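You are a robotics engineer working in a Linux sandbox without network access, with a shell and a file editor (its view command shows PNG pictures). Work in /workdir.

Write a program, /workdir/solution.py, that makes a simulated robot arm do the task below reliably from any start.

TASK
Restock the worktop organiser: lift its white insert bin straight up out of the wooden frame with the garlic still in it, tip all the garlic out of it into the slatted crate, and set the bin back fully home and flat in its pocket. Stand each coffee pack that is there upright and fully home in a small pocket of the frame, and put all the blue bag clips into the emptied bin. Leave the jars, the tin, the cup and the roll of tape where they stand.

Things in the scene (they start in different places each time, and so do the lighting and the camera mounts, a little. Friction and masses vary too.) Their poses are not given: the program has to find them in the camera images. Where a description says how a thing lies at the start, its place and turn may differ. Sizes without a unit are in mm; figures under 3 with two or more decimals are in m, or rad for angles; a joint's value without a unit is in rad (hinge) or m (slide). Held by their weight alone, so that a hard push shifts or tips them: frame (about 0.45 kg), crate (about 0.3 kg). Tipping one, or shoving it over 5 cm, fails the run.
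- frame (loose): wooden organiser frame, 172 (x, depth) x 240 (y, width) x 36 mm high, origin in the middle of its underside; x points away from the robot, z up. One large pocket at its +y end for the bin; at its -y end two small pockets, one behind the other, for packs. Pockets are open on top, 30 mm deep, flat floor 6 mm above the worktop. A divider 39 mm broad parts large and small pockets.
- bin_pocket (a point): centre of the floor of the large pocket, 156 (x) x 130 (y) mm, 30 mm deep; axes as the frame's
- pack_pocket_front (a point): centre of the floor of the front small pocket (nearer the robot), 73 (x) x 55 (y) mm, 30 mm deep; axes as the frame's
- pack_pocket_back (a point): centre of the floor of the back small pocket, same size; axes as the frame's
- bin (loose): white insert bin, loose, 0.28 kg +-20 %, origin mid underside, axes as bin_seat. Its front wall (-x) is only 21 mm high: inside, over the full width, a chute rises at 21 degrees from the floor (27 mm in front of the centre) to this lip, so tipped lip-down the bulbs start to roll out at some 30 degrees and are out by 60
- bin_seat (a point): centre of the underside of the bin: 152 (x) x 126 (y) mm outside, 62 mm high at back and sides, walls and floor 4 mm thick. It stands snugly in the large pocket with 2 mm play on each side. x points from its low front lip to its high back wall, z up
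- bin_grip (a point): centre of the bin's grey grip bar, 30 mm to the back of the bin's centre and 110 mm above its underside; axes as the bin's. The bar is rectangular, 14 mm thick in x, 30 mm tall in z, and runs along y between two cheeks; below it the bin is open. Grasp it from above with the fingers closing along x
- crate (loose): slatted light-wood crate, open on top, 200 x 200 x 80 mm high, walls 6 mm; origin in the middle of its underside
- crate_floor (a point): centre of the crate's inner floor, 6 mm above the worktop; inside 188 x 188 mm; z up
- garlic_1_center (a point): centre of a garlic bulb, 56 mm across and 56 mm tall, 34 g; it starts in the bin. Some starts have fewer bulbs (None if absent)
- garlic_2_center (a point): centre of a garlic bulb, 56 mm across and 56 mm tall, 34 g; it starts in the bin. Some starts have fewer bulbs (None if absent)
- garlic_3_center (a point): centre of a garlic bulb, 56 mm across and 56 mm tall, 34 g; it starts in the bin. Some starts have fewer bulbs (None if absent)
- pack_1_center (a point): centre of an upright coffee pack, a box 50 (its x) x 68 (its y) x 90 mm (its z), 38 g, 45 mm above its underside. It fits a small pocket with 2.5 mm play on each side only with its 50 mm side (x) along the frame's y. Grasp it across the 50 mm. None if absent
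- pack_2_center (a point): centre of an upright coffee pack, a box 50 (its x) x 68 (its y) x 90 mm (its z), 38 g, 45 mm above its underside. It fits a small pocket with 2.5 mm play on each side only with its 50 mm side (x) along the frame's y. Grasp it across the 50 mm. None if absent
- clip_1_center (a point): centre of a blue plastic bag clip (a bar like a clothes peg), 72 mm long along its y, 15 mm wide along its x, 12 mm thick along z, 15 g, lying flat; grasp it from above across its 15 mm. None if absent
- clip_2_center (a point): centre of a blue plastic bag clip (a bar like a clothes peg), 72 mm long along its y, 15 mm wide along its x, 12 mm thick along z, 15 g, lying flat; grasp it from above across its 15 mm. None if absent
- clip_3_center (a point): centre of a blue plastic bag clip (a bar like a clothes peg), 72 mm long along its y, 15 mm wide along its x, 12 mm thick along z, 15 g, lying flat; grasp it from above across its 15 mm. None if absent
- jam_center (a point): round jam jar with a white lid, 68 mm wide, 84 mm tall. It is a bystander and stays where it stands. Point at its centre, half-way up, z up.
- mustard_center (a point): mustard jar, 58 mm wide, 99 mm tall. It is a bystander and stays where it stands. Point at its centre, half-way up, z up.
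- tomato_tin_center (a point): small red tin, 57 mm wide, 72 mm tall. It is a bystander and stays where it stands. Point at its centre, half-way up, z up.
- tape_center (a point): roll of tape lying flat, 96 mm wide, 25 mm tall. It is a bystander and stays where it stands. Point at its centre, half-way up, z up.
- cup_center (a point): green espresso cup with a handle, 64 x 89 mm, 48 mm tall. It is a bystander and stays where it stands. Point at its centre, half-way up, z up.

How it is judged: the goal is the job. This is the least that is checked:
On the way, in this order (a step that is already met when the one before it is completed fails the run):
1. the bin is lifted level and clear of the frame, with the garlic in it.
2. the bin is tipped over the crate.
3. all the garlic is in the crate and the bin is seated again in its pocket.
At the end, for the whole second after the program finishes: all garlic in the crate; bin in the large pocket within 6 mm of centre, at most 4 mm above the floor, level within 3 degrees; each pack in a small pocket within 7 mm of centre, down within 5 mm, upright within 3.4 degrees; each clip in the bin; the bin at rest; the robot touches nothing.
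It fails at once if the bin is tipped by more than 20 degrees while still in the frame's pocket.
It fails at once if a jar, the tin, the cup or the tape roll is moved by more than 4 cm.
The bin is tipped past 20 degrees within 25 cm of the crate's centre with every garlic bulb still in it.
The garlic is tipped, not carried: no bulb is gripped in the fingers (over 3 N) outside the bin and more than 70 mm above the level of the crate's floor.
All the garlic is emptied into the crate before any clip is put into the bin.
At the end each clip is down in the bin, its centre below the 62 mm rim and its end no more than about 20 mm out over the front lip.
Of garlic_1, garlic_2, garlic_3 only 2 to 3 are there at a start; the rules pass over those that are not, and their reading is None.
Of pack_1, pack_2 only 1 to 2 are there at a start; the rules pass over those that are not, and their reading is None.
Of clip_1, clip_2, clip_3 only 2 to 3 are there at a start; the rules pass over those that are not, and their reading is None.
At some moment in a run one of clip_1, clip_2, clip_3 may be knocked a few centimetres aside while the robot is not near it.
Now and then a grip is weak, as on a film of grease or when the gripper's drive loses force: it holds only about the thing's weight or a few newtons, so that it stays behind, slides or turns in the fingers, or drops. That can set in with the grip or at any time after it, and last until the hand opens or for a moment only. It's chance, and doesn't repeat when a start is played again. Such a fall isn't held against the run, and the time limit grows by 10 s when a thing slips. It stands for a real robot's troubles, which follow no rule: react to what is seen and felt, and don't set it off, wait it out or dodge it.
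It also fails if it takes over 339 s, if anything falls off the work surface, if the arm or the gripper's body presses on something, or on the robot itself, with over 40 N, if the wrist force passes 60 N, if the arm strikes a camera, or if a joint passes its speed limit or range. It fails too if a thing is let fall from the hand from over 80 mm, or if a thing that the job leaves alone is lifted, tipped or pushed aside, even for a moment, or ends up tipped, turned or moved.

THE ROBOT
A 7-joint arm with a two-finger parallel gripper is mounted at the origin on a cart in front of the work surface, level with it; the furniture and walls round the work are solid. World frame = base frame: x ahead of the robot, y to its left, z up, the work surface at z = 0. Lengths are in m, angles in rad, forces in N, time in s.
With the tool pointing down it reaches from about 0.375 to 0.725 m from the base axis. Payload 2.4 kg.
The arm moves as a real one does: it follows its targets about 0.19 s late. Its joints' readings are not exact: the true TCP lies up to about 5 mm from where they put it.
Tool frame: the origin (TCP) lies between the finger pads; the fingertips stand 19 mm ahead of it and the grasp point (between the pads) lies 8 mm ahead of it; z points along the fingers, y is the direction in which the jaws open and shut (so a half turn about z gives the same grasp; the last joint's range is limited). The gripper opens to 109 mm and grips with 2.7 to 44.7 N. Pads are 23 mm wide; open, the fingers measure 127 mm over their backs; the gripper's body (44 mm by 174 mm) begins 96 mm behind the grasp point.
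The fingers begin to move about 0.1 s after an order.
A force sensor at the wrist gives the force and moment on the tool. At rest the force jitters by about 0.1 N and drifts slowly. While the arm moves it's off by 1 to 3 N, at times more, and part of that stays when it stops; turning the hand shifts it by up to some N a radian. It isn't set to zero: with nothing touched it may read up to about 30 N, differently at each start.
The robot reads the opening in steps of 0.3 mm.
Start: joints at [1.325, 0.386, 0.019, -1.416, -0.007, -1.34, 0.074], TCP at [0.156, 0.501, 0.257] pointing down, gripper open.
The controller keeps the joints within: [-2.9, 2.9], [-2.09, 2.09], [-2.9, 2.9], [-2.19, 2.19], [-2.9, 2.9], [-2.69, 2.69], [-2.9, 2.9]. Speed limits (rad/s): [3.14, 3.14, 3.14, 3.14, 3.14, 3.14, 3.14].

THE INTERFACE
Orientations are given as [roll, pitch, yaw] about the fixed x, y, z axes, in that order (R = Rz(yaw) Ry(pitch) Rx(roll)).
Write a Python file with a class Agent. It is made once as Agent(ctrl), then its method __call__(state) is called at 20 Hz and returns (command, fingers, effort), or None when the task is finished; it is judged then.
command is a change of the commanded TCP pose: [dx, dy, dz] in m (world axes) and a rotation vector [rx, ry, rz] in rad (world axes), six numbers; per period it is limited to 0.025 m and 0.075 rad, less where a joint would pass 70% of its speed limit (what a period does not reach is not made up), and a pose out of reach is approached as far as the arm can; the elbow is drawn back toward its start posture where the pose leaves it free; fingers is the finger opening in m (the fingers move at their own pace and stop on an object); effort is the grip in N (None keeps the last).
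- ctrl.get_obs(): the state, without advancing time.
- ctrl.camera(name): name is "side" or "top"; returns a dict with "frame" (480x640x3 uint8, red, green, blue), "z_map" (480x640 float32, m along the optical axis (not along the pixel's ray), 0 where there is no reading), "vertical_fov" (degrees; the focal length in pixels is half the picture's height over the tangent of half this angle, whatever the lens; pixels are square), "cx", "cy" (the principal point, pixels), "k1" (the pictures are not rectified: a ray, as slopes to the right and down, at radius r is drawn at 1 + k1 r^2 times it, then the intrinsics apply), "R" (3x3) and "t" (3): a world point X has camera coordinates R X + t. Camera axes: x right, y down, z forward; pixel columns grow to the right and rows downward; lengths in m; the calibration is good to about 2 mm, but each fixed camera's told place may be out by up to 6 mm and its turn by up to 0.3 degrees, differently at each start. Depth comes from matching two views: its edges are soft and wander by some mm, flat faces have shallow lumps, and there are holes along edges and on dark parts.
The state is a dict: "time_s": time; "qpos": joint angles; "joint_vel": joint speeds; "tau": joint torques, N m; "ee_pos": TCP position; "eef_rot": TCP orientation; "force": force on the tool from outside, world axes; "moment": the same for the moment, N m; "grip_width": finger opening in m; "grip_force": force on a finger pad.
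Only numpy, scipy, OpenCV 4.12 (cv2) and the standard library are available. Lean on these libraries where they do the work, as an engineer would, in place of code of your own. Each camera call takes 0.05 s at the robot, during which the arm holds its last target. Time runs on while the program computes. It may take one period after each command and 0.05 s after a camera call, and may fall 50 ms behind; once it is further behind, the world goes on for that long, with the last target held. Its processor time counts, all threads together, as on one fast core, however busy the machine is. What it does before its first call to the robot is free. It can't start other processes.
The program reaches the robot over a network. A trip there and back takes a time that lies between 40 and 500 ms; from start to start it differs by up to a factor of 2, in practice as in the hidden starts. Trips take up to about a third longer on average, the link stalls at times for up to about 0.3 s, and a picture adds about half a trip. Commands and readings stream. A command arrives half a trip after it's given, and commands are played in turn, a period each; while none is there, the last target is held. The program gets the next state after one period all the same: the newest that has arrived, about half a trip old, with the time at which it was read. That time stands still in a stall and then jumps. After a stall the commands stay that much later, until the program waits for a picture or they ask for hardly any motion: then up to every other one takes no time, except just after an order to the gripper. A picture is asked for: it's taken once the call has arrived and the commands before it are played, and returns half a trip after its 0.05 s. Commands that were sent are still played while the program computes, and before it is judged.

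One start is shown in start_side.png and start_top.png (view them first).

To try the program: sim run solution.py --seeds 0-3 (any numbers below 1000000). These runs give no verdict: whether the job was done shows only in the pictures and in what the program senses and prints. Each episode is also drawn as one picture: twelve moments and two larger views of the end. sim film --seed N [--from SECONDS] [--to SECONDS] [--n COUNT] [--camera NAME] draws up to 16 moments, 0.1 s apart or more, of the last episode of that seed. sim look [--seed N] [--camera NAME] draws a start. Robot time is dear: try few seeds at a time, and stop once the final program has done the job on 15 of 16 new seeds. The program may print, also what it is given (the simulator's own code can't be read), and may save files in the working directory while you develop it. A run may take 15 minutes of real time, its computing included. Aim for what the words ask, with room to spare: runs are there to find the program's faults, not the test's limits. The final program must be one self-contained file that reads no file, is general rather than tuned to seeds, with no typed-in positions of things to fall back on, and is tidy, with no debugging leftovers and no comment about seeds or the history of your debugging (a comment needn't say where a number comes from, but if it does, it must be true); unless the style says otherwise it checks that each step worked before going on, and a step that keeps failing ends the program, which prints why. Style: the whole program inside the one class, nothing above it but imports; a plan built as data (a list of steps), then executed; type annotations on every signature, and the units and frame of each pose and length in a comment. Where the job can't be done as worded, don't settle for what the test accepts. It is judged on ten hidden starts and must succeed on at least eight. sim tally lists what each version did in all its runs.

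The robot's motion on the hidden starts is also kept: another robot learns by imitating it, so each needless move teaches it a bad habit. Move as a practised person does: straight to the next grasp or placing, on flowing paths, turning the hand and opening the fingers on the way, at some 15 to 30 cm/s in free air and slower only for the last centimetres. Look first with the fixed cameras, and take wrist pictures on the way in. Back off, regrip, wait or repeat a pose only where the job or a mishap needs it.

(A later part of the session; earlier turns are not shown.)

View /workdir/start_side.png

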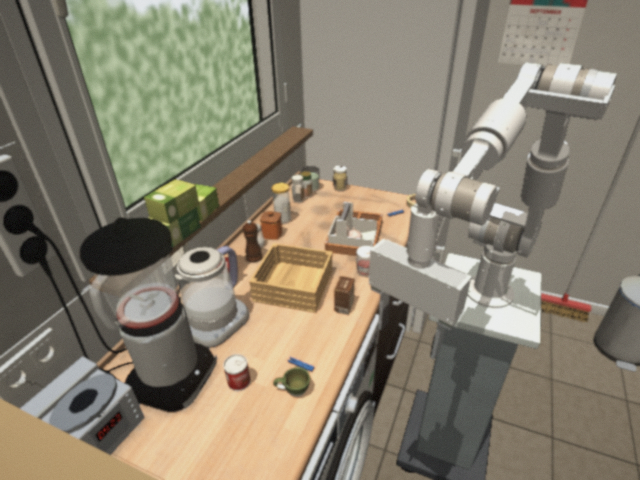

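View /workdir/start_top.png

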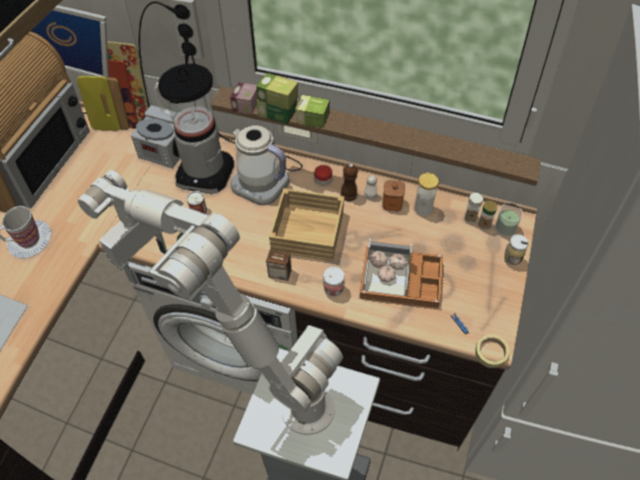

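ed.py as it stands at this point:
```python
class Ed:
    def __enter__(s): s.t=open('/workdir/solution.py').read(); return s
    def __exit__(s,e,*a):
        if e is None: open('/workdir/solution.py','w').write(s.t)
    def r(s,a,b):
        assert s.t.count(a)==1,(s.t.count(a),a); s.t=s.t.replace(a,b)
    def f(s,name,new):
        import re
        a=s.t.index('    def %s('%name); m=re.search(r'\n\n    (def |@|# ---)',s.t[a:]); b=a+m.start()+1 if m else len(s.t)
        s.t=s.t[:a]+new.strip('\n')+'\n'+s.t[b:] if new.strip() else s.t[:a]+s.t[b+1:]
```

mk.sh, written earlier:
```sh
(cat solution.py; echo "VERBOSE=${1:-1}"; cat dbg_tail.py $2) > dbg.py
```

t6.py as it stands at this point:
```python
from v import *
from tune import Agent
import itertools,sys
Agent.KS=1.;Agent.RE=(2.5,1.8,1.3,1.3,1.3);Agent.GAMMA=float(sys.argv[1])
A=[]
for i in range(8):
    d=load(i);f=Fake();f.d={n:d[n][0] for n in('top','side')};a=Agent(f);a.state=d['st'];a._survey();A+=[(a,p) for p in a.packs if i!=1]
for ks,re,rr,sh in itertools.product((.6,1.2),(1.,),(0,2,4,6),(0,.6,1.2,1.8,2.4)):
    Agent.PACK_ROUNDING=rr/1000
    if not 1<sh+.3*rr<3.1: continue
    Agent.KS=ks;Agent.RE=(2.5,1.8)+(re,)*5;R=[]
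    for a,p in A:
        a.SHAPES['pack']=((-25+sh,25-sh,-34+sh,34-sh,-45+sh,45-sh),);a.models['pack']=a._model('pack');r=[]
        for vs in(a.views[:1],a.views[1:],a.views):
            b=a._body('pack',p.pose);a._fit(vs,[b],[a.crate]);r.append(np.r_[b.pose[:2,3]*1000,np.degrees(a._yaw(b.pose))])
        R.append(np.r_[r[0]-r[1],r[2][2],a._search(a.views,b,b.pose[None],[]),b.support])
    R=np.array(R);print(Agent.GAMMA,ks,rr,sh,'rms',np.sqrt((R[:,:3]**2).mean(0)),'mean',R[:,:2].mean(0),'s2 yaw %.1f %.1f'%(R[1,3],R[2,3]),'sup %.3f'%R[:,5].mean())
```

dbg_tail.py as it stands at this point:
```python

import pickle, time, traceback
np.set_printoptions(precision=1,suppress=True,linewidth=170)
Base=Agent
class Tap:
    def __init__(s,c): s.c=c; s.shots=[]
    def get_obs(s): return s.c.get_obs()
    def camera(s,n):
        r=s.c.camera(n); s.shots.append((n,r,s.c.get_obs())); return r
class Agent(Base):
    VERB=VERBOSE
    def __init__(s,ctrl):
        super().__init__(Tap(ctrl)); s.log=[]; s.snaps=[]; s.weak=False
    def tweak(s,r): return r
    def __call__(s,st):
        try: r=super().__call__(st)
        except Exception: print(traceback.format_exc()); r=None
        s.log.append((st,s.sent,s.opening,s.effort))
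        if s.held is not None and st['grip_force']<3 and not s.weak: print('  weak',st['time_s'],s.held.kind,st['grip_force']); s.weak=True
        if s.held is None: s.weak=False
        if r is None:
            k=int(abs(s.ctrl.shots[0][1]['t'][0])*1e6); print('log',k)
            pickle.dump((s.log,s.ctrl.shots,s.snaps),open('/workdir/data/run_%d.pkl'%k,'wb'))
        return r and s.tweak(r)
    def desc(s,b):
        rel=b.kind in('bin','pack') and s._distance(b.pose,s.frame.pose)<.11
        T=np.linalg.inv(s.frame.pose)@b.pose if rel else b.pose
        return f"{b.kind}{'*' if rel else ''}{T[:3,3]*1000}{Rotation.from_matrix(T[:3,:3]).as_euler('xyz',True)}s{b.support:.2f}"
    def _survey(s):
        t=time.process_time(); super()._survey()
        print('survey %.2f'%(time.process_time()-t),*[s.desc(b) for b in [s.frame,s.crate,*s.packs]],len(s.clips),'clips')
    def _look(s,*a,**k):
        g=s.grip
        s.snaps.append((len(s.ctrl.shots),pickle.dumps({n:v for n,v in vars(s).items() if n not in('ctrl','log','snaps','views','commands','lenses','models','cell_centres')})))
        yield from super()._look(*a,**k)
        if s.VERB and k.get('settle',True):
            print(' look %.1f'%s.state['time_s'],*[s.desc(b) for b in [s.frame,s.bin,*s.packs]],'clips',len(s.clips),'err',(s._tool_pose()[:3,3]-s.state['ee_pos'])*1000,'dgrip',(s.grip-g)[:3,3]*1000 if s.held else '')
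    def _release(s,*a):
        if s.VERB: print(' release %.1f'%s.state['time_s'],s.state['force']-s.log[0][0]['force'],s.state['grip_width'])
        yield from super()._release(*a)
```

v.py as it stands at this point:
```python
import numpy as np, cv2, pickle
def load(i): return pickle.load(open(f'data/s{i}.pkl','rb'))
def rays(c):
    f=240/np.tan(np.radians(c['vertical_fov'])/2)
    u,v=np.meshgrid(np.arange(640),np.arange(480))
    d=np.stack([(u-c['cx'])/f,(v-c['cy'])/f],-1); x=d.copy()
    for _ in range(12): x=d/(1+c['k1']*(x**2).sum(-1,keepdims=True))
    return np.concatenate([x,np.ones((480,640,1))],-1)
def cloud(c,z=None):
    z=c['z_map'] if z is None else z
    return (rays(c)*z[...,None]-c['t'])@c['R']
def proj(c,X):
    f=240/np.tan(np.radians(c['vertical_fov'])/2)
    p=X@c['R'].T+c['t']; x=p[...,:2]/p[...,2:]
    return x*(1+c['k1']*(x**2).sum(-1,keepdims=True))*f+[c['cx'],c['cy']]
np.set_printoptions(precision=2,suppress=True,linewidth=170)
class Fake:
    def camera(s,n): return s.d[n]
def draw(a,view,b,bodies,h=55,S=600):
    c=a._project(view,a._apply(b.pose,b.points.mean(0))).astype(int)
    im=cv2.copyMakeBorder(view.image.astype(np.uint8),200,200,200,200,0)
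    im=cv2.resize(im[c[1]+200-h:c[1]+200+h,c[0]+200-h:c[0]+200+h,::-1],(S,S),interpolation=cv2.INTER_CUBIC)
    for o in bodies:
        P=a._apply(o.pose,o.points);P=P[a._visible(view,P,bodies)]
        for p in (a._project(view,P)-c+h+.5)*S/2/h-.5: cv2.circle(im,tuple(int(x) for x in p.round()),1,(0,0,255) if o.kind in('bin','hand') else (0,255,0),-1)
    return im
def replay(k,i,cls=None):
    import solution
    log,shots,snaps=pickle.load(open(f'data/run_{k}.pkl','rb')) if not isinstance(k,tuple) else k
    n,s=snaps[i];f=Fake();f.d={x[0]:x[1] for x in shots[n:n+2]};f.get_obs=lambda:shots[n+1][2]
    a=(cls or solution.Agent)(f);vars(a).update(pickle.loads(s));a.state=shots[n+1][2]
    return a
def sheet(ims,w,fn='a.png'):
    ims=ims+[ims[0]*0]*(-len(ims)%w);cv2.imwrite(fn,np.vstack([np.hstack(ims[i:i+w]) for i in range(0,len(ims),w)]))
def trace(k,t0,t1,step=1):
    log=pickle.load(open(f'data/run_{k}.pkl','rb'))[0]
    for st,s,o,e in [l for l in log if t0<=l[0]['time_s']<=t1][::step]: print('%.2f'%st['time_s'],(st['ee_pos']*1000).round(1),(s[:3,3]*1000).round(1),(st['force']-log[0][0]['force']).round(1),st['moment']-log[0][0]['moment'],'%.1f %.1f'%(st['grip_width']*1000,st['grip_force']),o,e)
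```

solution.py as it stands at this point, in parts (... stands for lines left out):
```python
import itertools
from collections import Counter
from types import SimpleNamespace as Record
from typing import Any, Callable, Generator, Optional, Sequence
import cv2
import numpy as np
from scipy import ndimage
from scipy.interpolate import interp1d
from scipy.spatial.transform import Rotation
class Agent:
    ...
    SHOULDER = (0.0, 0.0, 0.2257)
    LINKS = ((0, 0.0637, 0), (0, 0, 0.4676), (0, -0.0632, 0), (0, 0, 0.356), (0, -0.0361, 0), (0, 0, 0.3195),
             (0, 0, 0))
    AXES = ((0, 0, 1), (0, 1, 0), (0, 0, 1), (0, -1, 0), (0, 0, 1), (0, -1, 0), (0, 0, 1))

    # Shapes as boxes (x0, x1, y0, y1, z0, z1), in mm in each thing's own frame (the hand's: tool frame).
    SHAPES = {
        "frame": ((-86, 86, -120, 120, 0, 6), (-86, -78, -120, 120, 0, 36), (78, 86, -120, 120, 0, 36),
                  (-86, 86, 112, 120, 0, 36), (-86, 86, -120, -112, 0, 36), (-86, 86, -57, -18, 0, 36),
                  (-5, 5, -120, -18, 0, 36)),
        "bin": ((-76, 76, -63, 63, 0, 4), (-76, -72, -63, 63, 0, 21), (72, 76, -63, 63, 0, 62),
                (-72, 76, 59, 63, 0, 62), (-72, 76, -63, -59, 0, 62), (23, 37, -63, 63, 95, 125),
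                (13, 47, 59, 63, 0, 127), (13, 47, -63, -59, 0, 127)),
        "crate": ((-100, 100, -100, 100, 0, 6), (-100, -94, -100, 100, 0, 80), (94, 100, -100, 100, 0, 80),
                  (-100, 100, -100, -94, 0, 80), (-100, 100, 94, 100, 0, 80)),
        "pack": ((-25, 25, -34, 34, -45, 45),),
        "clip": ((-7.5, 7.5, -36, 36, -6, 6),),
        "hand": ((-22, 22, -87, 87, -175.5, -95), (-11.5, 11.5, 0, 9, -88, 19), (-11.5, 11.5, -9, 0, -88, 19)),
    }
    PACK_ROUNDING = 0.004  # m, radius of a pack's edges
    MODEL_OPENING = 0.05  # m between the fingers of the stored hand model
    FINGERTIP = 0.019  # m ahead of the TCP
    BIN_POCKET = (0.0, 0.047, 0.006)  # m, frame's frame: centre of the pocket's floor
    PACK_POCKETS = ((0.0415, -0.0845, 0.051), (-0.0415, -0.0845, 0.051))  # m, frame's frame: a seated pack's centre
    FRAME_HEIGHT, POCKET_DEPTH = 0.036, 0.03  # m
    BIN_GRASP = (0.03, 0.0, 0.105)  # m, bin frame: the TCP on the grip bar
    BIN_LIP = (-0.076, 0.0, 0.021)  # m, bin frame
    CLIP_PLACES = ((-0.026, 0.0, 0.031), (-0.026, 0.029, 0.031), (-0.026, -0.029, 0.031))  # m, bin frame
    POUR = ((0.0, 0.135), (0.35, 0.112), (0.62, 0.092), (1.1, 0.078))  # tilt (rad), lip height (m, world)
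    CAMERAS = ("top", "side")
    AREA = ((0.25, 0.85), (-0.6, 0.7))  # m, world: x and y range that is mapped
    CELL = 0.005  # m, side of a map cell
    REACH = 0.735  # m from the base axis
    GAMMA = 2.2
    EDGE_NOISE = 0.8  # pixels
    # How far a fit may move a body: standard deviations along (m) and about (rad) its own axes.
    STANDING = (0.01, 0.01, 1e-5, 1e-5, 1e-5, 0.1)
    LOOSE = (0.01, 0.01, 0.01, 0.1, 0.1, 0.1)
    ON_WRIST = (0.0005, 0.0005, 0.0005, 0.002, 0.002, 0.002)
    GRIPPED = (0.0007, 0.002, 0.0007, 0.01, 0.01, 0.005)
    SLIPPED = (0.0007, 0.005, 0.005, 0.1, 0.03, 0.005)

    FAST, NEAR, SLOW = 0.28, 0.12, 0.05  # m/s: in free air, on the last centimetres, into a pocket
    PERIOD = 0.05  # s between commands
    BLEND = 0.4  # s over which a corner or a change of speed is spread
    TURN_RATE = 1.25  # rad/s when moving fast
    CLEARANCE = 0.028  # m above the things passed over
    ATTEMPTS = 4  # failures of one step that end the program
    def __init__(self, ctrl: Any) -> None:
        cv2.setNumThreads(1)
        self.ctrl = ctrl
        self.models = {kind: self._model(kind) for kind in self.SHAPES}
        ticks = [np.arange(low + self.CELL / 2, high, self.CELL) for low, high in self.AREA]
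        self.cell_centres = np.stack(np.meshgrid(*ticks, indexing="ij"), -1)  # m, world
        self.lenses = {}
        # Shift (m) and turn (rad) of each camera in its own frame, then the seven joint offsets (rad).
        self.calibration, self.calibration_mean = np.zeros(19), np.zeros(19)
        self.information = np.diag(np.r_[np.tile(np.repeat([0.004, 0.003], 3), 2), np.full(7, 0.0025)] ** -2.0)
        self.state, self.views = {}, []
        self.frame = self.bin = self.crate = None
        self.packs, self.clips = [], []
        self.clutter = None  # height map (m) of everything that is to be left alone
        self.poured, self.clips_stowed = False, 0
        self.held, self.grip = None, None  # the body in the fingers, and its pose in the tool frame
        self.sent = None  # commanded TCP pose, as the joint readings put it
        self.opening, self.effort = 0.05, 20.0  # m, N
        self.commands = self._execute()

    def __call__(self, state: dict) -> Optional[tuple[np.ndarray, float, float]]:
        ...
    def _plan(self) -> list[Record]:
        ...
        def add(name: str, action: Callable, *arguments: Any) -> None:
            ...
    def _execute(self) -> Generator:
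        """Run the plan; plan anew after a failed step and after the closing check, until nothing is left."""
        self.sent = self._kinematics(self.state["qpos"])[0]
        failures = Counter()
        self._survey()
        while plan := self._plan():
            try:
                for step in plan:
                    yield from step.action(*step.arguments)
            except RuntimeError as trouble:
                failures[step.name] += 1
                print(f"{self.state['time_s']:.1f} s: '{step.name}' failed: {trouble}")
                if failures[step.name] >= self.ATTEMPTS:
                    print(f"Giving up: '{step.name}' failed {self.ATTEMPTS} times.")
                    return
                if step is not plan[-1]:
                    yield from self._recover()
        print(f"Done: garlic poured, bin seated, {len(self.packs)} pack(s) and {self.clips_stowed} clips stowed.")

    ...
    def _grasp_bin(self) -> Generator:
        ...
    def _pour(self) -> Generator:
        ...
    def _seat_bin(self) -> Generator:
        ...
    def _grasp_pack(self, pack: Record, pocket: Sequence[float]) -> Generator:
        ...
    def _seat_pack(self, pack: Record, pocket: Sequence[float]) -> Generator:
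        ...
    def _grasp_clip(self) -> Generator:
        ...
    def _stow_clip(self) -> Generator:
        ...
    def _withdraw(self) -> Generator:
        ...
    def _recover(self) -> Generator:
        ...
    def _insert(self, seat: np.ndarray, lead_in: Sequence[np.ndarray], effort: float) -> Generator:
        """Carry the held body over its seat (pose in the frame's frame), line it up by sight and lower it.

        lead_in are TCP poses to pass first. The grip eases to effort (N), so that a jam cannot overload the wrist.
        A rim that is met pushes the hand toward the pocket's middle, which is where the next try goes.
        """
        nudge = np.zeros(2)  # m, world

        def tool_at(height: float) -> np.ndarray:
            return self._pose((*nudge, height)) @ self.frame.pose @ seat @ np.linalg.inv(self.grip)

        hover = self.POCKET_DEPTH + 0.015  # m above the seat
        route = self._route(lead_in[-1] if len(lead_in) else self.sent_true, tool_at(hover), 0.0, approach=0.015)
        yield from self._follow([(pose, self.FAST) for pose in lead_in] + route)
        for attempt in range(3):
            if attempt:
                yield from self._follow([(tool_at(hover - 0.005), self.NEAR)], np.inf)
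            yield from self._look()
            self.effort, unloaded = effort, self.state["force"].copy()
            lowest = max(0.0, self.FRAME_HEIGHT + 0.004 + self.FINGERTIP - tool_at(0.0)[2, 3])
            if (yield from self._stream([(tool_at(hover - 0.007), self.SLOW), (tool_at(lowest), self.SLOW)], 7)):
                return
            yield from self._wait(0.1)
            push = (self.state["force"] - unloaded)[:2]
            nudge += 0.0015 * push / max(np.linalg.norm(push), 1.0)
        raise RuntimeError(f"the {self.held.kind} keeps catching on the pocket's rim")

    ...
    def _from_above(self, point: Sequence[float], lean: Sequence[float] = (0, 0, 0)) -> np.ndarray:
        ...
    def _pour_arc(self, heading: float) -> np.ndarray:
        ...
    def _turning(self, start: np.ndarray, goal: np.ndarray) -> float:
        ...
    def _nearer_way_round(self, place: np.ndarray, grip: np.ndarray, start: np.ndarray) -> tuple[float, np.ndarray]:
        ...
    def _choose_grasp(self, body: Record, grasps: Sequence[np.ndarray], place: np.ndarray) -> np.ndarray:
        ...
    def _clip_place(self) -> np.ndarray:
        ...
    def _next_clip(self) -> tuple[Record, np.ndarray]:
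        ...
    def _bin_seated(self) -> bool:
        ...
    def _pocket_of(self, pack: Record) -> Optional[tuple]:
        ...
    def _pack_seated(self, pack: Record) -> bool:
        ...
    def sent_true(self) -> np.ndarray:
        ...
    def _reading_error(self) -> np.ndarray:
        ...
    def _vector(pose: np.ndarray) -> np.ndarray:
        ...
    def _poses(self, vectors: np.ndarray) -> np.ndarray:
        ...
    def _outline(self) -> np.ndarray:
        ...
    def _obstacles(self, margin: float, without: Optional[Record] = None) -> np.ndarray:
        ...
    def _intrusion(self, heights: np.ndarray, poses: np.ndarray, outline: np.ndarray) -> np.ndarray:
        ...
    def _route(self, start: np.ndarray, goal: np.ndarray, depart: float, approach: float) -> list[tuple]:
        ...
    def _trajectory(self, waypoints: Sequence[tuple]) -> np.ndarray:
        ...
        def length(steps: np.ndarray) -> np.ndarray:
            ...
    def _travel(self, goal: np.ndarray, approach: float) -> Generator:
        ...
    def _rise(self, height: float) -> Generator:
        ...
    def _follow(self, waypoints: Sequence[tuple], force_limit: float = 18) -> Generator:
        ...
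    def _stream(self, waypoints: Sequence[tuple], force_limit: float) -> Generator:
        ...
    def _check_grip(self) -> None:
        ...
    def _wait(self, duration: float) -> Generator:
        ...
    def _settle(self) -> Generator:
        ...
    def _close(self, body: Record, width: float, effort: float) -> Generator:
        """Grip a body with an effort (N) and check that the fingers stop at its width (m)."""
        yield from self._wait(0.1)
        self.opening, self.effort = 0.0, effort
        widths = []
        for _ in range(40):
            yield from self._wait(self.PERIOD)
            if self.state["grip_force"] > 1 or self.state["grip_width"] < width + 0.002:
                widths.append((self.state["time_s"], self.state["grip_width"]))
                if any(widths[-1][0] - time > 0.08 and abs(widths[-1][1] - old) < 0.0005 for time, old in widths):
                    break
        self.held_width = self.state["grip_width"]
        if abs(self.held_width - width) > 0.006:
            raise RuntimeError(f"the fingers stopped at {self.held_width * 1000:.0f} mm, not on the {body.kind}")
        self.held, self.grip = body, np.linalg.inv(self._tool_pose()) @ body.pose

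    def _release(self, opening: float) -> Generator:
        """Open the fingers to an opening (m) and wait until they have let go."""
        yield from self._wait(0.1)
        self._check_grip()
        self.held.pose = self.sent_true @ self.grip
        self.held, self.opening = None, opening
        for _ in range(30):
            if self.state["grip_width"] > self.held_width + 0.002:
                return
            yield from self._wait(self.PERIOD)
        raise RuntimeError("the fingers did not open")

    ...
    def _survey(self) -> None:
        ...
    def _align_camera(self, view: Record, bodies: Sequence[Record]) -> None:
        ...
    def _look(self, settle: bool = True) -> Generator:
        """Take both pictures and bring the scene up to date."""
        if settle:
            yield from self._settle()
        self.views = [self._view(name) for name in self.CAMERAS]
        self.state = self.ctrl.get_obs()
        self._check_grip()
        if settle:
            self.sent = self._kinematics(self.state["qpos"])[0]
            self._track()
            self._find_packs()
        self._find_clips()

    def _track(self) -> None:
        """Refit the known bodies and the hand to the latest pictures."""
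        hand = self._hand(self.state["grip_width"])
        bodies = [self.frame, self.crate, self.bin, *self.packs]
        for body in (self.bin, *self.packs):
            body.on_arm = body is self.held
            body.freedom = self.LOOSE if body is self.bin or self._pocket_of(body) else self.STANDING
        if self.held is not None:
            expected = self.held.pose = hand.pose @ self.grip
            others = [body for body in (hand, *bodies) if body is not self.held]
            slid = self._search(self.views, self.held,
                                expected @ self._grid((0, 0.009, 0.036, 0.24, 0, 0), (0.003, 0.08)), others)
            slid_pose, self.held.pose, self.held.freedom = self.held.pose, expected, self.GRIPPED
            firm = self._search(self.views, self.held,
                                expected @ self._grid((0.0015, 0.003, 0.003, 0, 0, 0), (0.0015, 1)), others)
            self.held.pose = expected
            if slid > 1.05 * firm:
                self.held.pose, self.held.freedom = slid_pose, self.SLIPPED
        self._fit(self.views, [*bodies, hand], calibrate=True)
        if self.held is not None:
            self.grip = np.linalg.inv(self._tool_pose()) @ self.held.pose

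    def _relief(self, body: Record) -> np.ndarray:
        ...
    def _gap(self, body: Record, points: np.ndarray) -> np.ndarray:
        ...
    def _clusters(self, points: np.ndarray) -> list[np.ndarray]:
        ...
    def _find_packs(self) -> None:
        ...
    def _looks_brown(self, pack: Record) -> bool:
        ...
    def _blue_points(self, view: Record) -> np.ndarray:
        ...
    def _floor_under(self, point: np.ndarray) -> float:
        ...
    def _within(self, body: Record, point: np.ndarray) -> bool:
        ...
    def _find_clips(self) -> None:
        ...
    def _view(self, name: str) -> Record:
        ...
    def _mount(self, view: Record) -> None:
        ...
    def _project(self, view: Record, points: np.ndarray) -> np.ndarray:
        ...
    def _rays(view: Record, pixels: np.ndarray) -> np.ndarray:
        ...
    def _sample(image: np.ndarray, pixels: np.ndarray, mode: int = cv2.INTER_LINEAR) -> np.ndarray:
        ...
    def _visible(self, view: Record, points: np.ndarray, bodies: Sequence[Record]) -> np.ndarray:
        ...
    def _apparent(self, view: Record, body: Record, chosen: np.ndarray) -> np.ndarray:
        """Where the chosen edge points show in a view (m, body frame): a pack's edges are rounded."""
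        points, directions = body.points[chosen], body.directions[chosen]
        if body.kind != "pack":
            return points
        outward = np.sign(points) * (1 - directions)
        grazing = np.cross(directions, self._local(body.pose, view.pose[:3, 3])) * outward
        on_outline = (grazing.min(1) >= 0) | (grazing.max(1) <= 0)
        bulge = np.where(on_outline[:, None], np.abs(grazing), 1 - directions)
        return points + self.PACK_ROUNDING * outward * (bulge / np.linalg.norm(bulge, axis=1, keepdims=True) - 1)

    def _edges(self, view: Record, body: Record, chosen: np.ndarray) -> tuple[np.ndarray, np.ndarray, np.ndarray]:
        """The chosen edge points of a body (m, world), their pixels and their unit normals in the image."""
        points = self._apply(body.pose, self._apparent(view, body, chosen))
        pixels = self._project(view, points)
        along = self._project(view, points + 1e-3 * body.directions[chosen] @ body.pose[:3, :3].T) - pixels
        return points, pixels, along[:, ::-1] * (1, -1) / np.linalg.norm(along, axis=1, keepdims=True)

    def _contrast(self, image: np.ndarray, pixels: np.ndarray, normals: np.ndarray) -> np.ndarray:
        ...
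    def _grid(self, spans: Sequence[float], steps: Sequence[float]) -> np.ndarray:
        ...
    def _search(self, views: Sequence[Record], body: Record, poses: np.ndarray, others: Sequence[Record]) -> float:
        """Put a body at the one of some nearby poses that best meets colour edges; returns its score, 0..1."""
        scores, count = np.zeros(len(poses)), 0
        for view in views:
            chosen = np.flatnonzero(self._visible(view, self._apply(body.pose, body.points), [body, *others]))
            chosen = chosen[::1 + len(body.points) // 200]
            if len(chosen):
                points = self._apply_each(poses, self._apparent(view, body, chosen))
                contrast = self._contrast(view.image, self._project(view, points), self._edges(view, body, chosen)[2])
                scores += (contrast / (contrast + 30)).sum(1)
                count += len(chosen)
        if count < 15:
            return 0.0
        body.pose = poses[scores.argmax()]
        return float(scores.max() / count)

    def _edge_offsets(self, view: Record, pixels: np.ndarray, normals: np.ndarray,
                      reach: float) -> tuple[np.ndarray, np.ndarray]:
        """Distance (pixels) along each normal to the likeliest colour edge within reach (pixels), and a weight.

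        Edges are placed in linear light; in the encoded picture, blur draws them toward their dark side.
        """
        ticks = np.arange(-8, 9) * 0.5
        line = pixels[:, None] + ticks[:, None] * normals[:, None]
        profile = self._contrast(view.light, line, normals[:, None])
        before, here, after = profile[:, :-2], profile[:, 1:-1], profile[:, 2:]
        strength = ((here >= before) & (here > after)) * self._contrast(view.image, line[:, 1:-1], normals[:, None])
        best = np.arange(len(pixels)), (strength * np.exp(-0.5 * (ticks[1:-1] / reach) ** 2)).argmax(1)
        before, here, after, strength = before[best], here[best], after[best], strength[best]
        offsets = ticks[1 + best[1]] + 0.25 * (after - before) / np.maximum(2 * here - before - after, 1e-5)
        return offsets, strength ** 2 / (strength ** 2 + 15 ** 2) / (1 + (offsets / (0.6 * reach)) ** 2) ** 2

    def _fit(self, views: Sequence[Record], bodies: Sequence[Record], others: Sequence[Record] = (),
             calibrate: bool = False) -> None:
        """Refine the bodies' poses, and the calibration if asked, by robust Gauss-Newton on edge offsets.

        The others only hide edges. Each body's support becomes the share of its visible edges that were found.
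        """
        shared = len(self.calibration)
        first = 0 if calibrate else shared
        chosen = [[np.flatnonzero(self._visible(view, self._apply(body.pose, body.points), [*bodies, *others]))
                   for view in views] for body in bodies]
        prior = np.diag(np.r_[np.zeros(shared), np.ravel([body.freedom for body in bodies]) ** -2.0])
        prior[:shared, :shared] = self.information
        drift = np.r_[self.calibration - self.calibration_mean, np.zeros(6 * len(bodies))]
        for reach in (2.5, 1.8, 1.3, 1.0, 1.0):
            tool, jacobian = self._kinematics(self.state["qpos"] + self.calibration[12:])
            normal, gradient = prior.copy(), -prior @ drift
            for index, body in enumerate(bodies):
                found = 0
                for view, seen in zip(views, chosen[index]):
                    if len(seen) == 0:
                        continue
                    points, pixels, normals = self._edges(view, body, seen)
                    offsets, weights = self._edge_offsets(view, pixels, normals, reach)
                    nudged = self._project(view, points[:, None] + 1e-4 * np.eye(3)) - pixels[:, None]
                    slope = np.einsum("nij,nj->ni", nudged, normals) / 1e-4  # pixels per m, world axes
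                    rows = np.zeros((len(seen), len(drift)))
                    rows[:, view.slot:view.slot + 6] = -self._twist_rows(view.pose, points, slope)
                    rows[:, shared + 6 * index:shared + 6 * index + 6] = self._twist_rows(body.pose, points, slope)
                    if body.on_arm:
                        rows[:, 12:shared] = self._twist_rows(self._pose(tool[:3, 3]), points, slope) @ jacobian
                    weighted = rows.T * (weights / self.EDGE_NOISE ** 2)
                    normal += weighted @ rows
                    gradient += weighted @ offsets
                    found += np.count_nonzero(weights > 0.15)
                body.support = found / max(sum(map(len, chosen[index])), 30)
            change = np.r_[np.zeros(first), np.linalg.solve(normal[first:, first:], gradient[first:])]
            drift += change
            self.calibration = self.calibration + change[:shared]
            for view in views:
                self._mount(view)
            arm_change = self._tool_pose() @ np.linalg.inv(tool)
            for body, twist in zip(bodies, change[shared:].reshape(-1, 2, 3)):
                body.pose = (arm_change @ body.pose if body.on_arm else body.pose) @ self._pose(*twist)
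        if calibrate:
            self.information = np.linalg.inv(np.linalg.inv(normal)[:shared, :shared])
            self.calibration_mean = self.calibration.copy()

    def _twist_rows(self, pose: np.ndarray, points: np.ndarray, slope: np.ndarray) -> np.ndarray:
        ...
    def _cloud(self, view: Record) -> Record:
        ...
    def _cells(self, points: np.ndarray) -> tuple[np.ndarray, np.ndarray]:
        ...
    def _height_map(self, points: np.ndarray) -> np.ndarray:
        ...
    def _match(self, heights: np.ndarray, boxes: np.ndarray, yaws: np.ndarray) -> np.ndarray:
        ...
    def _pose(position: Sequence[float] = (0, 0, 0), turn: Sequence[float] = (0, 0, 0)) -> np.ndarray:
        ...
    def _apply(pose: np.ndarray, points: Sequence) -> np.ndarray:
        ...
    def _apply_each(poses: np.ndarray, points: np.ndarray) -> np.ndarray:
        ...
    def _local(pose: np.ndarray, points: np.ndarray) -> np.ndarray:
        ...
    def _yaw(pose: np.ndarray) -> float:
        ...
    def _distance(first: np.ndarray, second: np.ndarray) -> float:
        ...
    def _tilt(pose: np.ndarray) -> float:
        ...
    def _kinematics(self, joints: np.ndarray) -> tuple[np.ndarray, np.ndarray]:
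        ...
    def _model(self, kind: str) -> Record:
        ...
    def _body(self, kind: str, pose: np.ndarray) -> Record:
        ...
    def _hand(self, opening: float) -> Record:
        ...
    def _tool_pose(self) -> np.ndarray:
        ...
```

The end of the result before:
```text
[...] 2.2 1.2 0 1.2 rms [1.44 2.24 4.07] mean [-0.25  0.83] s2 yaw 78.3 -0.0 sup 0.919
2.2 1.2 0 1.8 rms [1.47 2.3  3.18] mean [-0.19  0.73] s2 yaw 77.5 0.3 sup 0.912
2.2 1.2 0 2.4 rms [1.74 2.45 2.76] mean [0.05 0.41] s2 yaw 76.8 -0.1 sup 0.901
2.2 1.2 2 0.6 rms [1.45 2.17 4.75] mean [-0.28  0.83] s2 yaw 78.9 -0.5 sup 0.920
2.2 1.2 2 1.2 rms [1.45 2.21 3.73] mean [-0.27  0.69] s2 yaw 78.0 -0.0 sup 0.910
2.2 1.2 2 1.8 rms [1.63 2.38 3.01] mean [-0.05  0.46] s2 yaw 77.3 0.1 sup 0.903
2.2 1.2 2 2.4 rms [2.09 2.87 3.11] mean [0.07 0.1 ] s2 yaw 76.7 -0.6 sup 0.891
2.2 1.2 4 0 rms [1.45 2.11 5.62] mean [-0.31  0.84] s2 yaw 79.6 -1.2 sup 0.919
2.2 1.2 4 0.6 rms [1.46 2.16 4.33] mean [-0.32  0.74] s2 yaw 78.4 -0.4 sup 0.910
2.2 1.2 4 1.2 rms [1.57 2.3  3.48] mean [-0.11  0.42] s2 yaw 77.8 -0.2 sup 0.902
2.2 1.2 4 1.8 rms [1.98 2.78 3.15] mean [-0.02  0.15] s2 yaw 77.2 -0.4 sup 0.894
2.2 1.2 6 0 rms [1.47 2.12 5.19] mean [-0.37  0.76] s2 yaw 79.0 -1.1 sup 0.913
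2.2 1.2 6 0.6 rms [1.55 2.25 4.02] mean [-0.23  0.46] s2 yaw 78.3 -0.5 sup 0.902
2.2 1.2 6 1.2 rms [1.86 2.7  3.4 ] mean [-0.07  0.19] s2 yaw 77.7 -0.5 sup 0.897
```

```bash
cd /workdir; python3 - <<'E'
from ed import Ed
with Ed() as e:
    e.f('_apparent','')
    e.t=e.t.replace("self._apparent(view, body, chosen)","body.points[chosen]")
    e.r("    PACK_ROUNDING = 0.004  # m, radius of a pack's edges\n","")
    e.r("(0.6 * reach)","(0.8 * reach)")
E
cat > t6.py <<'E'
from v import *
from solution import Agent
import itertools,sys
Agent.GAMMA=float(sys.argv[1]);Agent.SHAPES['pack']=((-23.2,23.2,-32.2,32.2,-43.2,43.2),)
A=[]
for i in (0,2,3,4,5,6,7):
    d=load(i);f=Fake();f.d={n:d[n][0] for n in('top','side')};a=Agent(f);a.state=d['st'];a._survey();A+=[(a,p) for p in a.packs]
x=np.array([23.2,32.2,-43.2,43.2])
for it in range(12):
    N=np.zeros((2,4,4));g=np.zeros((2,4));R=[]
    for a,p in A:
        a.SHAPES['pack']=((-x[0],x[0],-x[1],x[1],x[2],x[3]),);a.models['pack']=a._model('pack');r=[]
        for vs in(a.views[:1],a.views[1:],a.views):
            b=a._body('pack',p.pose);a._fit(vs,[b],[a.crate]);r.append(np.r_[b.pose[:2,3]*1000,np.degrees(a._yaw(b.pose))])
        R.append(np.r_[r[0]-r[1],r[2][2],b.support]);p.pose=b.pose
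        for k,v in enumerate(a.views):
            ch=np.flatnonzero(a._visible(v,a._apply(b.pose,b.points),[b,a.crate]));P,px,n=a._edges(v,b,ch);o,w=a._edge_offsets(v,px,n,1.2)
            sl=np.einsum('nij,nj->ni',a._project(v,P[:,None]+1e-3*np.eye(3))-px[:,None],n)@b.pose[:3,:3];q=b.points[ch]
            J=np.c_[sl[:,:2]*np.sign(q[:,:2]),sl[:,2]*(q[:,2]<0),sl[:,2]*(q[:,2]>0)];N[k]+=(J.T*w)@J;g[k]+=(J.T*w)@o
    R=np.array(R)
    if it%4==3:print(Agent.GAMMA,x,np.linalg.solve(N[0],g[0]),np.linalg.solve(N[1],g[1]),'rms',np.sqrt((R[:,:3]**2).mean(0)),'mean',R[:,:2].mean(0),'s2 yaw %.1f %.1f'%(R[1,3],R[2,3]),'sup %.3f'%R[:,4].mean())
    x+=np.linalg.solve(N.sum(0),g.sum(0))
print(R.T)
E
for g in 1.0 1.6 2.2 3; do OMP_NUM_THREADS=1 python3 t6.py $g > o$g.txt & done; wait; cat o1.0.txt o1.6.txt o2.2.txt o3.txt
```

```text
1.0 [ 22.55  31.86 -42.62  42.96] [-0.14  0.09 -0.38 -0.19] [ 0.03 -0.23  0.23  0.17] rms [1.12 3.89 3.45] mean [-0.22  1.57] s2 yaw 77.5 0.7 sup 0.853
1.0 [ 22.4   31.84 -42.57  43.05] [-0.07  0.1  -0.37 -0.17] [ 0.07 -0.2   0.21  0.15] rms [1.12 3.84 3.31] mean [-0.22  1.41] s2 yaw 77.4 0.7 sup 0.852
1.0 [ 22.38  31.84 -42.53  43.11] [-0.06  0.1  -0.36 -0.17] [ 0.08 -0.2   0.2   0.14] rms [1.13 3.8  3.28] mean [-0.24  1.35] s2 yaw 77.4 0.7 sup 0.851
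[[ -1.47  -0.85  -1.01   0.46  -0.39   1.08  -1.55   1.26  -0.64   1.73   0.06  -1.58]
 [  2.59  -0.64  -2.4    5.51  -1.25   6.29   0.27   6.85  -3.6    0.8    4.55  -2.74]
 [ -2.3   -1.35  -4.07  -4.02   0.27  -5.56   1.37  -3.54   3.09  -0.95   4.43   3.71]
 [ 85.12  77.36   0.66  96.33  55.79  94.27  31.18 164.71  84.04 145.03  63.22  24.42]
 [  0.85   0.87   0.9    0.84   0.85   0.8    0.84   0.83   0.82   0.89   0.84   0.86]]
1.6 [ 22.8   32.12 -43.44  43.21] [-0.12  0.09 -0.29 -0.22] [ 0.08 -0.2   0.1   0.19] rms [1.13 3.47 3.03] mean [-0.2   1.26] s2 yaw 77.6 0.4 sup 0.841
1.6 [ 22.72  32.11 -43.49  43.27] [-0.08  0.1  -0.25 -0.2 ] [ 0.12 -0.18  0.14  0.18] rms [1.12 3.48 2.98] mean [-0.21  1.25] s2 yaw 77.5 0.4 sup 0.838
1.6 [ 22.7   32.12 -43.5   43.31] [-0.08  0.09 -0.27 -0.22] [ 0.12 -0.19  0.13  0.16] rms [1.16 3.48 2.95] mean [-0.22  1.22] s2 yaw 77.5 0.4 sup 0.839
[[ -0.89  -0.74  -0.94   0.09  -0.28   2.01  -2.36   0.4   -0.47   1.68  -0.23  -0.92]
 [  2.23  -1.32  -2.01   3.59  -1.47   7.81  -0.38   5.78  -2.82   1.06   3.66  -1.51]
 [ -0.08  -0.81  -3.15  -2.5    0.6   -4.48   0.93  -1.93   4.43  -2.88   5.14   2.93]
 [ 84.93  77.46   0.38  96.25  55.57  94.45  31.38 164.82  83.07 146.94  62.84  24.65]
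 [  0.85   0.86   0.89   0.84   0.84   0.8    0.82   0.85   0.82   0.84   0.84   0.83]]
2.2 [ 23.09  32.34 -44.    43.41] [-0.11  0.09 -0.19 -0.28] [ 0.14 -0.16  0.04  0.21] rms [1.37 3.04 3.02] mean [-0.19  1.05] s2 yaw 77.6 0.1 sup 0.825
2.2 [ 23.05  32.35 -44.07  43.44] [-0.1   0.08 -0.16 -0.28] [ 0.16 -0.16  0.09  0.21] rms [1.37 3.11 2.99] mean [-0.19  1.11] s2 yaw 77.6 0.1 sup 0.824
2.2 [ 23.04  32.35 -44.06  43.45] [-0.1   0.08 -0.15 -0.29] [ 0.16 -0.16  0.08  0.2 ] rms [1.37 3.09 3.01] mean [-0.19  1.09] s2 yaw 77.6 0.1 sup 0.822
[[ -0.71  -0.78  -1.18  -0.18   0.03   2.94  -2.83   0.15  -0.28   1.62  -0.78  -0.34]
 [  2.07  -1.8   -1.46   1.94  -1.36   8.01  -0.71   4.73  -2.11   1.68   2.29  -0.21]
 [  0.91  -0.12  -2.54  -0.96   1.06  -3.59   0.73  -1.38   5.39  -4.09   5.71   2.32]
 [ 84.79  77.59   0.1   96.01  55.53  94.43  31.43 164.9   82.65 148.03  62.67  24.6 ]
 [  0.85   0.84   0.87   0.82   0.82   0.76   0.8    0.83   0.82   0.8    0.83   0.82]]
3.0 [ 23.39  32.61 -44.45  43.72] [-0.12  0.09 -0.11 -0.34] [ 0.23 -0.12 -0.03  0.25] rms [1.62 2.77 3.2 ] mean [-0.2   0.81] s2 yaw 77.7 -0.4 sup 0.801
3.0 [ 23.41  32.65 -44.55  43.72] [-0.13  0.07 -0.08 -0.37] [ 0.21 -0.14  0.04  0.24] rms [1.6  2.8  3.18] mean [-0.21  0.88] s2 yaw 77.8 -0.4 sup 0.804
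3.0 [ 23.41  32.65 -44.55  43.71] [-0.12  0.08 -0.06 -0.37] [ 0.21 -0.15  0.04  0.24] rms [1.61 2.81 3.2 ] mean [-0.21  0.89] s2 yaw 77.8 -0.4 sup 0.804
[[ -0.71  -0.96  -1.66  -0.27   0.15   3.29  -3.    -0.01  -0.39   2.08  -1.49   0.47]
 [  1.5   -2.01  -1.12   0.41  -1.24   8.15  -0.88   3.4   -1.32   1.76   0.88   1.17]
 [  1.12   0.8   -2.32   0.53   1.18  -2.11   0.11  -0.55   6.6   -4.41   6.32   2.46]
 [ 84.24  77.79  -0.37  95.85  55.63  94.19  31.59 164.93  82.02 149.31  62.7   24.28]
 [  0.86   0.83   0.86   0.82   0.82   0.71   0.79   0.81   0.82   0.77   0.75   0.82]]
```

```bash
cd /workdir; python3 - <<'E'
from ed import Ed
with Ed() as e:
    e.r('((-25, 25, -34, 34, -45, 45),),','((-23, 23, -32.3, 32.3, -44, 43.5),),  # as it shows in the pictures')
    e.r('(-72, 76, 59, 63, 0, 62), (-72, 76, -63, -59, 0, 62)','(-75, 76, 59, 63, 0, 62), (-75, 76, -63, -59, 0, 62)')
    e.r('    AXES =','    START_JOINTS = (1.325, 0.386, 0.019, -1.416, -0.007, -1.34, 0.074)  # rad\n    AXES =')
    e.r('self.sent = None  #','self.sent = self._kinematics(np.array(self.START_JOINTS))[0]  #')
    e.r('''        self.sent = self._kinematics(self.state["qpos"])[0]
        failures''','        failures')
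    e.r('''            self.sent = self._kinematics(self.state["qpos"])[0]
''','')
    e.r("GRIPPED = (0.0007, 0.002, 0.0007, 0.01, 0.01, 0.005)","GRIPPED = (0.0005, 0.0015, 0.0005, 0.005, 0.005, 0.02)")
    e.r("SLIPPED = (0.0007, 0.005, 0.005, 0.1, 0.03, 0.005)","SLIPPED = (0.0005, 0.005, 0.005, 0.1, 0.01, 0.02)")
    e.r("self.POCKET_DEPTH + 0.015  #","self.POCKET_DEPTH + 0.04  #")
    e.r("0.0, approach=0.015)","0.0, approach=0.0)")
    e.r("tool_at(hover - 0.005)","tool_at(hover)")
    e.r("[(tool_at(hover - 0.007), self.SLOW), (tool_at(lowest), self.SLOW)], 7)","[(tool_at(hover - 0.012), self.NEAR), (tool_at(lowest), self.SLOW)], 6)")
    e.r("effort=8","effort=6")
    e.r("""self.held, self.grip = body, np.linalg.inv(self._tool_pose()) @ body.pose
""","""self.held, self.grip = body, np.linalg.inv(self._tool_pose()) @ body.pose
        self.grip[1, 3] -= self._apply(self.grip, self.BIN_GRASP if body is self.bin else (0, 0, 0))[1]
""")
    e.r("""        self.held.pose = self.sent_true @ self.grip
""","")
    e.r("""self.SLOW)], 6)):
""","""self.SLOW)], 6)):
                self.held.pose, self.held.freedom = self.frame.pose @ seat, self.STANDING
""")
    e.r("""            body.freedom = self.LOOSE if body is self.bin or self._pocket_of(body) else self.STANDING
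""","")
    e.r("""        if self.held is not None:
            expected =""","""        before = self.frame.pose
        self._search(self.views, self.frame, before @ self._grid((0.009, 0.009, 0, 0, 0, 0.06), (0.003, 0.03)), [])
        for body in (self.bin, *self.packs):
            if self._within(self.frame, body.pose[:3, 3]):
                body.pose = self.frame.pose @ np.linalg.inv(before) @ body.pose
            elif body is not self.held:
                self._search(self.views, body, body.pose @ self._grid((0.006, 0.006, 0, 0, 0, 0.16), (0.002, 0.08)), [])
        if self.held is not None:
            expected =""")
s=open('dbg_tail.py').read()
s=s.replace("pickle.dump((s.log,s.ctrl.shots,s.snaps)","[x[1].update(z_map=x[1]['z_map'].astype(np.float16)) for x in s.ctrl.shots];pickle.dump((s.log,s.ctrl.shots[:34],s.snaps[:16])")
s=s.replace("    def _release(","""    def _stream(s,w,lim):
        n=len(s.log); ok=yield from super()._stream(w,lim)
        if lim<8:
            L=s.log[n:];z=np.array([l[0]['ee_pos'][2] for l in L]);i=np.argmin(abs(z-(z[0]-.039)))
            print('  insert',s.held.kind,ok,'track',(L[i][0]['ee_pos']-s.sent[:3,3])[:2]*1000,'w %.1f'%(L[0][0]['grip_width']*1000),'F',np.abs([l[0]['force']-L[0][0]['force'] for l in L]).max(0))
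        return ok
    def _release(""").replace("VERB=VERBOSE","VERB=VERBOSE\n    ATTEMPTS=1")
open('dbg_tail.py','w').write(s)
s=open('v.py').read().replace("f.d={x[0]:x[1] for x in shots[n:n+2]}","f.d={x[0]:dict(x[1],z_map=x[1]['z_map'].astype(np.float32)) for x in shots[n:n+2]}");open('v.py','w').write(s)
E
sh mk.sh && sim run dbg.py --seeds 2-3
```

```text
unused _seat_pack {'pack'}
unused _view {'width'}
unused {'_yaw', 'LOOSE'}
long 468
seed 2: ran (47.95 s, 1.31 s of it while the program computed)
  peaks (forces smoothed over 0.04 s; joint_speed as a share of its limit): {'wrist_N': 12.75, 'joint_speed': 0.51}
  printed:
    survey 0.40 frame[548.9 152.1  -0. ][ 0.  -0.  -9.4]s0.81 crate[ 560.9 -132.     0. ][  0.    0.  -10.3]s0.65 pack[ 393.2 -288.1   45. ][-0.  -0.  77.6]s0.83 pack[ 489.2 -368.9   45. ][-0.   0.   0.1]s0.88 3 clips
     look 8.9 frame[546.7 152.8  -0. ][ 0.  -0.  -8.9]s0.75 bin[ 564.7 -200.2  133.2][ -0.2 -62.9 -85.3]s0.84 pack[ 391.5 -287.6   45. ][-0.  -0.  77.8]s0.83 pack[ 487.8 -368.3   45. ][-0.   0.   0.7]s0.87 clips 3 err [-0.5 -0.9 -1.4] dgrip [-0.9 -0.2  0.2]
     look 12.9 frame[546.6 152.4  -0. ][-0.  -0.  -8.9]s0.79 bin*[-1.1 47.9 74.4][-0.1 -0.2 -0.1]s0.73 pack[ 391.7 -287.6   45. ][-0.  -0.  77.7]s0.82 pack[ 487.7 -368.3   45. ][-0.   0.   0.6]s0.89 clips 3 err [ 0.  -0.6 -1. ] dgrip [ 1.5 -0.2  0.6]
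      insert bin True track [ 0.1 -0. ] w 13.8 F [0.8 0.8 1.1]
     release 14.7 [ 0.2 -0.2 -3.1] 0.014025000000000001
     look 22.5 frame[547.1 152.4  -0. ][ 0. -0. -9.]s0.80 bin*[ 0.4 46.1  6. ][-0.  -0.   0.3]s0.84 pack*[ 41.  -85.6 120.7][-0.  -0.  -1.6]s0.63 pack[ 488.  -368.2   45. ][-0.   0.   0.1]s0.86 clips 3 err [-0.1 -1.  -1.1] dgrip [0.5 0.1 0.1]
      insert pack False track [ 0.1 -0.1] w 49.7 F [ 1.   1.5 13.2]
     look 25.7 frame[547.2 152.4  -0. ][ 0.  -0.  -8.9]s0.78 bin*[ 0.8 46.2  6. ][-0.  -0.   0.1]s0.84 pack*[ 40.2 -84.  136. ][ 0.2 -0.7 -0. ]s0.78 pack[ 488.  -368.1   45. ][-0.   0.  -0.1]s0.87 clips 3 err [-0.1 -1.1 -1.1] dgrip [ -0.6   0.  -14.8]
      insert pack False track [0.1 0. ] w 49.7 F [ 2.2  0.7 14. ]
     look 29.2 frame[547.2 152.5  -0. ][ 0. -0. -9.]s0.75 bin*[ 0.7 46.2  6. ][-0. -0.  0.]s0.84 pack*[ 38.6 -85.3 141.6][ 0.6 -0.3 -0.2]s0.78 pack[ 488.  -368.1   45. ][-0.  0. -0.]s0.87 clips 3 err [-0.1 -1.2 -1.1] dgrip [  0.6   0.2 -20.6]
      insert pack True track [ 0.2 -0.5] w 49.7 F [2.  1.4 0.9]
     release 30.6 [-1.1 -0.3 -0.3] 0.049725000000000005
     look 38.5 frame[547.3 152.4  -0. ][ 0. -0. -9.]s0.78 bin*[ 0.4 46.4  6. ][-0.  -0.   0.3]s0.83 pack*[ 36.6 -85.1  51. ][ 0. -0. -2.]s0.59 pack*[-41.5 -86.  120.8][-0.  -0.2  1. ]s0.71 clips 3 err [ 0.1 -1.  -0.9] dgrip [ 1.4 -0.2  0.1]
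      insert pack False track [0.1 0. ] w 49.7 F [ 2.1  1.5 13.4]
     look 41.6 frame[547.4 152.5  -0. ][ 0. -0. -9.]s0.77 bin*[ 0.4 46.1  6. ][-0.  -0.   0.2]s0.86 pack*[ 36.7 -85.2  51. ][ 0. -0. -2.]s0.63 pack*[-42.8 -83.7 138.5][ 0.6 -0.4 -0.4]s0.74 clips 3 err [ 0.1 -1.  -0.9] dgrip [ -0.8  -0.1 -17.5]
      insert pack False track [0.2 0.1] w 49.7 F [1.1 1.2 8.5]
     look 44.9 frame[547.4 152.5  -0. ][ 0. -0. -9.]s0.75 bin*[ 0.4 46.3  6. ][-0.  -0.   0.3]s0.85 pack*[ 36.4 -85.3  51. ][ 0.  -0.  -1.2]s0.61 pack*[-44.2 -84.8 136.4][ 0.6 -0.3 -0.5]s0.73 clips 3 err [ 0.  -1.  -0.9] dgrip [  0.1  -0.1 -15.5]
      insert pack False track [0.2 0. ] w 49.7 F [0.7 1.  8.1]
    46.5 s: 'seat a pack' failed: the pack keeps catching on the pocket's rim
    Giving up: 'seat a pack' failed 1 times.
    log 51900
seed 3: ran (31.11 s, 0.92 s of it while the program computed)
  peaks (forces smoothed over 0.04 s; joint_speed as a share of its limit): {'wrist_N': 12.6, 'joint_speed': 0.45}
  printed:
    survey 0.39 frame[ 564.5 -188.5    0. ][-0.   0.   1.8]s0.78 crate[578.7 116.1   0. ][-0.   0.  -7.7]s0.71 pack[ 381.1 -339.6   45. ][-0.  -0.  96.1]s0.83 pack[497.9 322.5  45. ][-0.  -0.  55.8]s0.83 3 clips
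     look 9.3 frame[ 562.4 -188.4    0. ][0.  0.  1.8]s0.78 bin[593.5  49.8 134.4][  0.9 -62.8 -77.9]s0.79 pack[ 381.6 -339.5   45. ][-0.  -0.  96.1]s0.88 pack[497.8 322.4  45. ][-0. -0. 54.]s0.75 clips 3 err [-0.5 -1.4 -1.8] dgrip [-1.1 -0.1 -0.1]
     look 12.9 frame[ 563.3 -188.4    0. ][0. 0. 2.]s0.75 bin*[-1.2 47.3 77.2][ 0.  -0.2  0.3]s0.64 pack[ 382.8 -339.4   45. ][-0.  -0.  96.1]s0.84 pack[498.8 323.   45. ][-0.  -0.  55.7]s0.85 clips 3 err [-0.8 -0.8 -0.5] dgrip [ 0.3 -0.3 -0. ]
      insert bin True track [ 0.2 -0. ] w 13.8 F [1.  0.8 1.2]
     release 14.8 [-0.3  0.6 -3.7] 0.014025000000000001
     look 21.6 frame[ 563.5 -187.4    0. ][0. 0. 2.]s0.72 bin*[-0.1 46.8  6. ][-0.   0.   0.2]s0.77 pack*[ 41.1 -84.1 121.6][  0.    0.1 179.6]s0.73 pack[498.8 322.9  45. ][-0.  -0.  55.8]s0.85 clips 3 err [-1.1 -0.7 -0. ] dgrip [ 1.3 -0.1 -0.1]
      insert pack False track [ 0.2 -0.1] w 49.5 F [1.3 0.8 9.8]
     look 24.7 frame[ 563.2 -187.7    0. ][0. 0. 2.]s0.74 bin*[-0.  46.8  6. ][-0.   0.   0.3]s0.77 pack*[ 40.8 -80.1 137.5][  1.   -0.2 179.2]s0.76 pack[498.5 322.6  45. ][-0. -0. 56.]s0.85 clips 3 err [-1.3 -0.4  0.1] dgrip [  2.5   0.  -16.2]
      insert pack False track [-0.7 -2.7] w 49.7 F [ 1.3  1.3 13.1]
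     look 28.1 frame[ 563.2 -187.6    0. ][0. 0. 2.]s0.68 bin*[ 0.2 46.5  6. ][-0.   0.   0.3]s0.76 pack*[ 39.  -82.3 137.7][  1.1   0.1 179.8]s0.79 pack[498.5 322.6  45. ][-0.  -0.  55.7]s0.86 clips 3 err [-1.4 -0.3  0.2] dgrip [  1.   -0.1 -16.5]
      insert pack False track [-0.9 -2.7] w 49.7 F [ 1.   1.3 11.2]
    29.6 s: 'seat a pack' failed: the pack keeps catching on the pocket's rim
    Giving up: 'seat a pack' failed 1 times.
    log 63198
seed 2 drawn, picture: /workdir/pics/film_17_2.png
seed 3 drawn, picture: /workdir/pics/film_17_3.png
2 run
```

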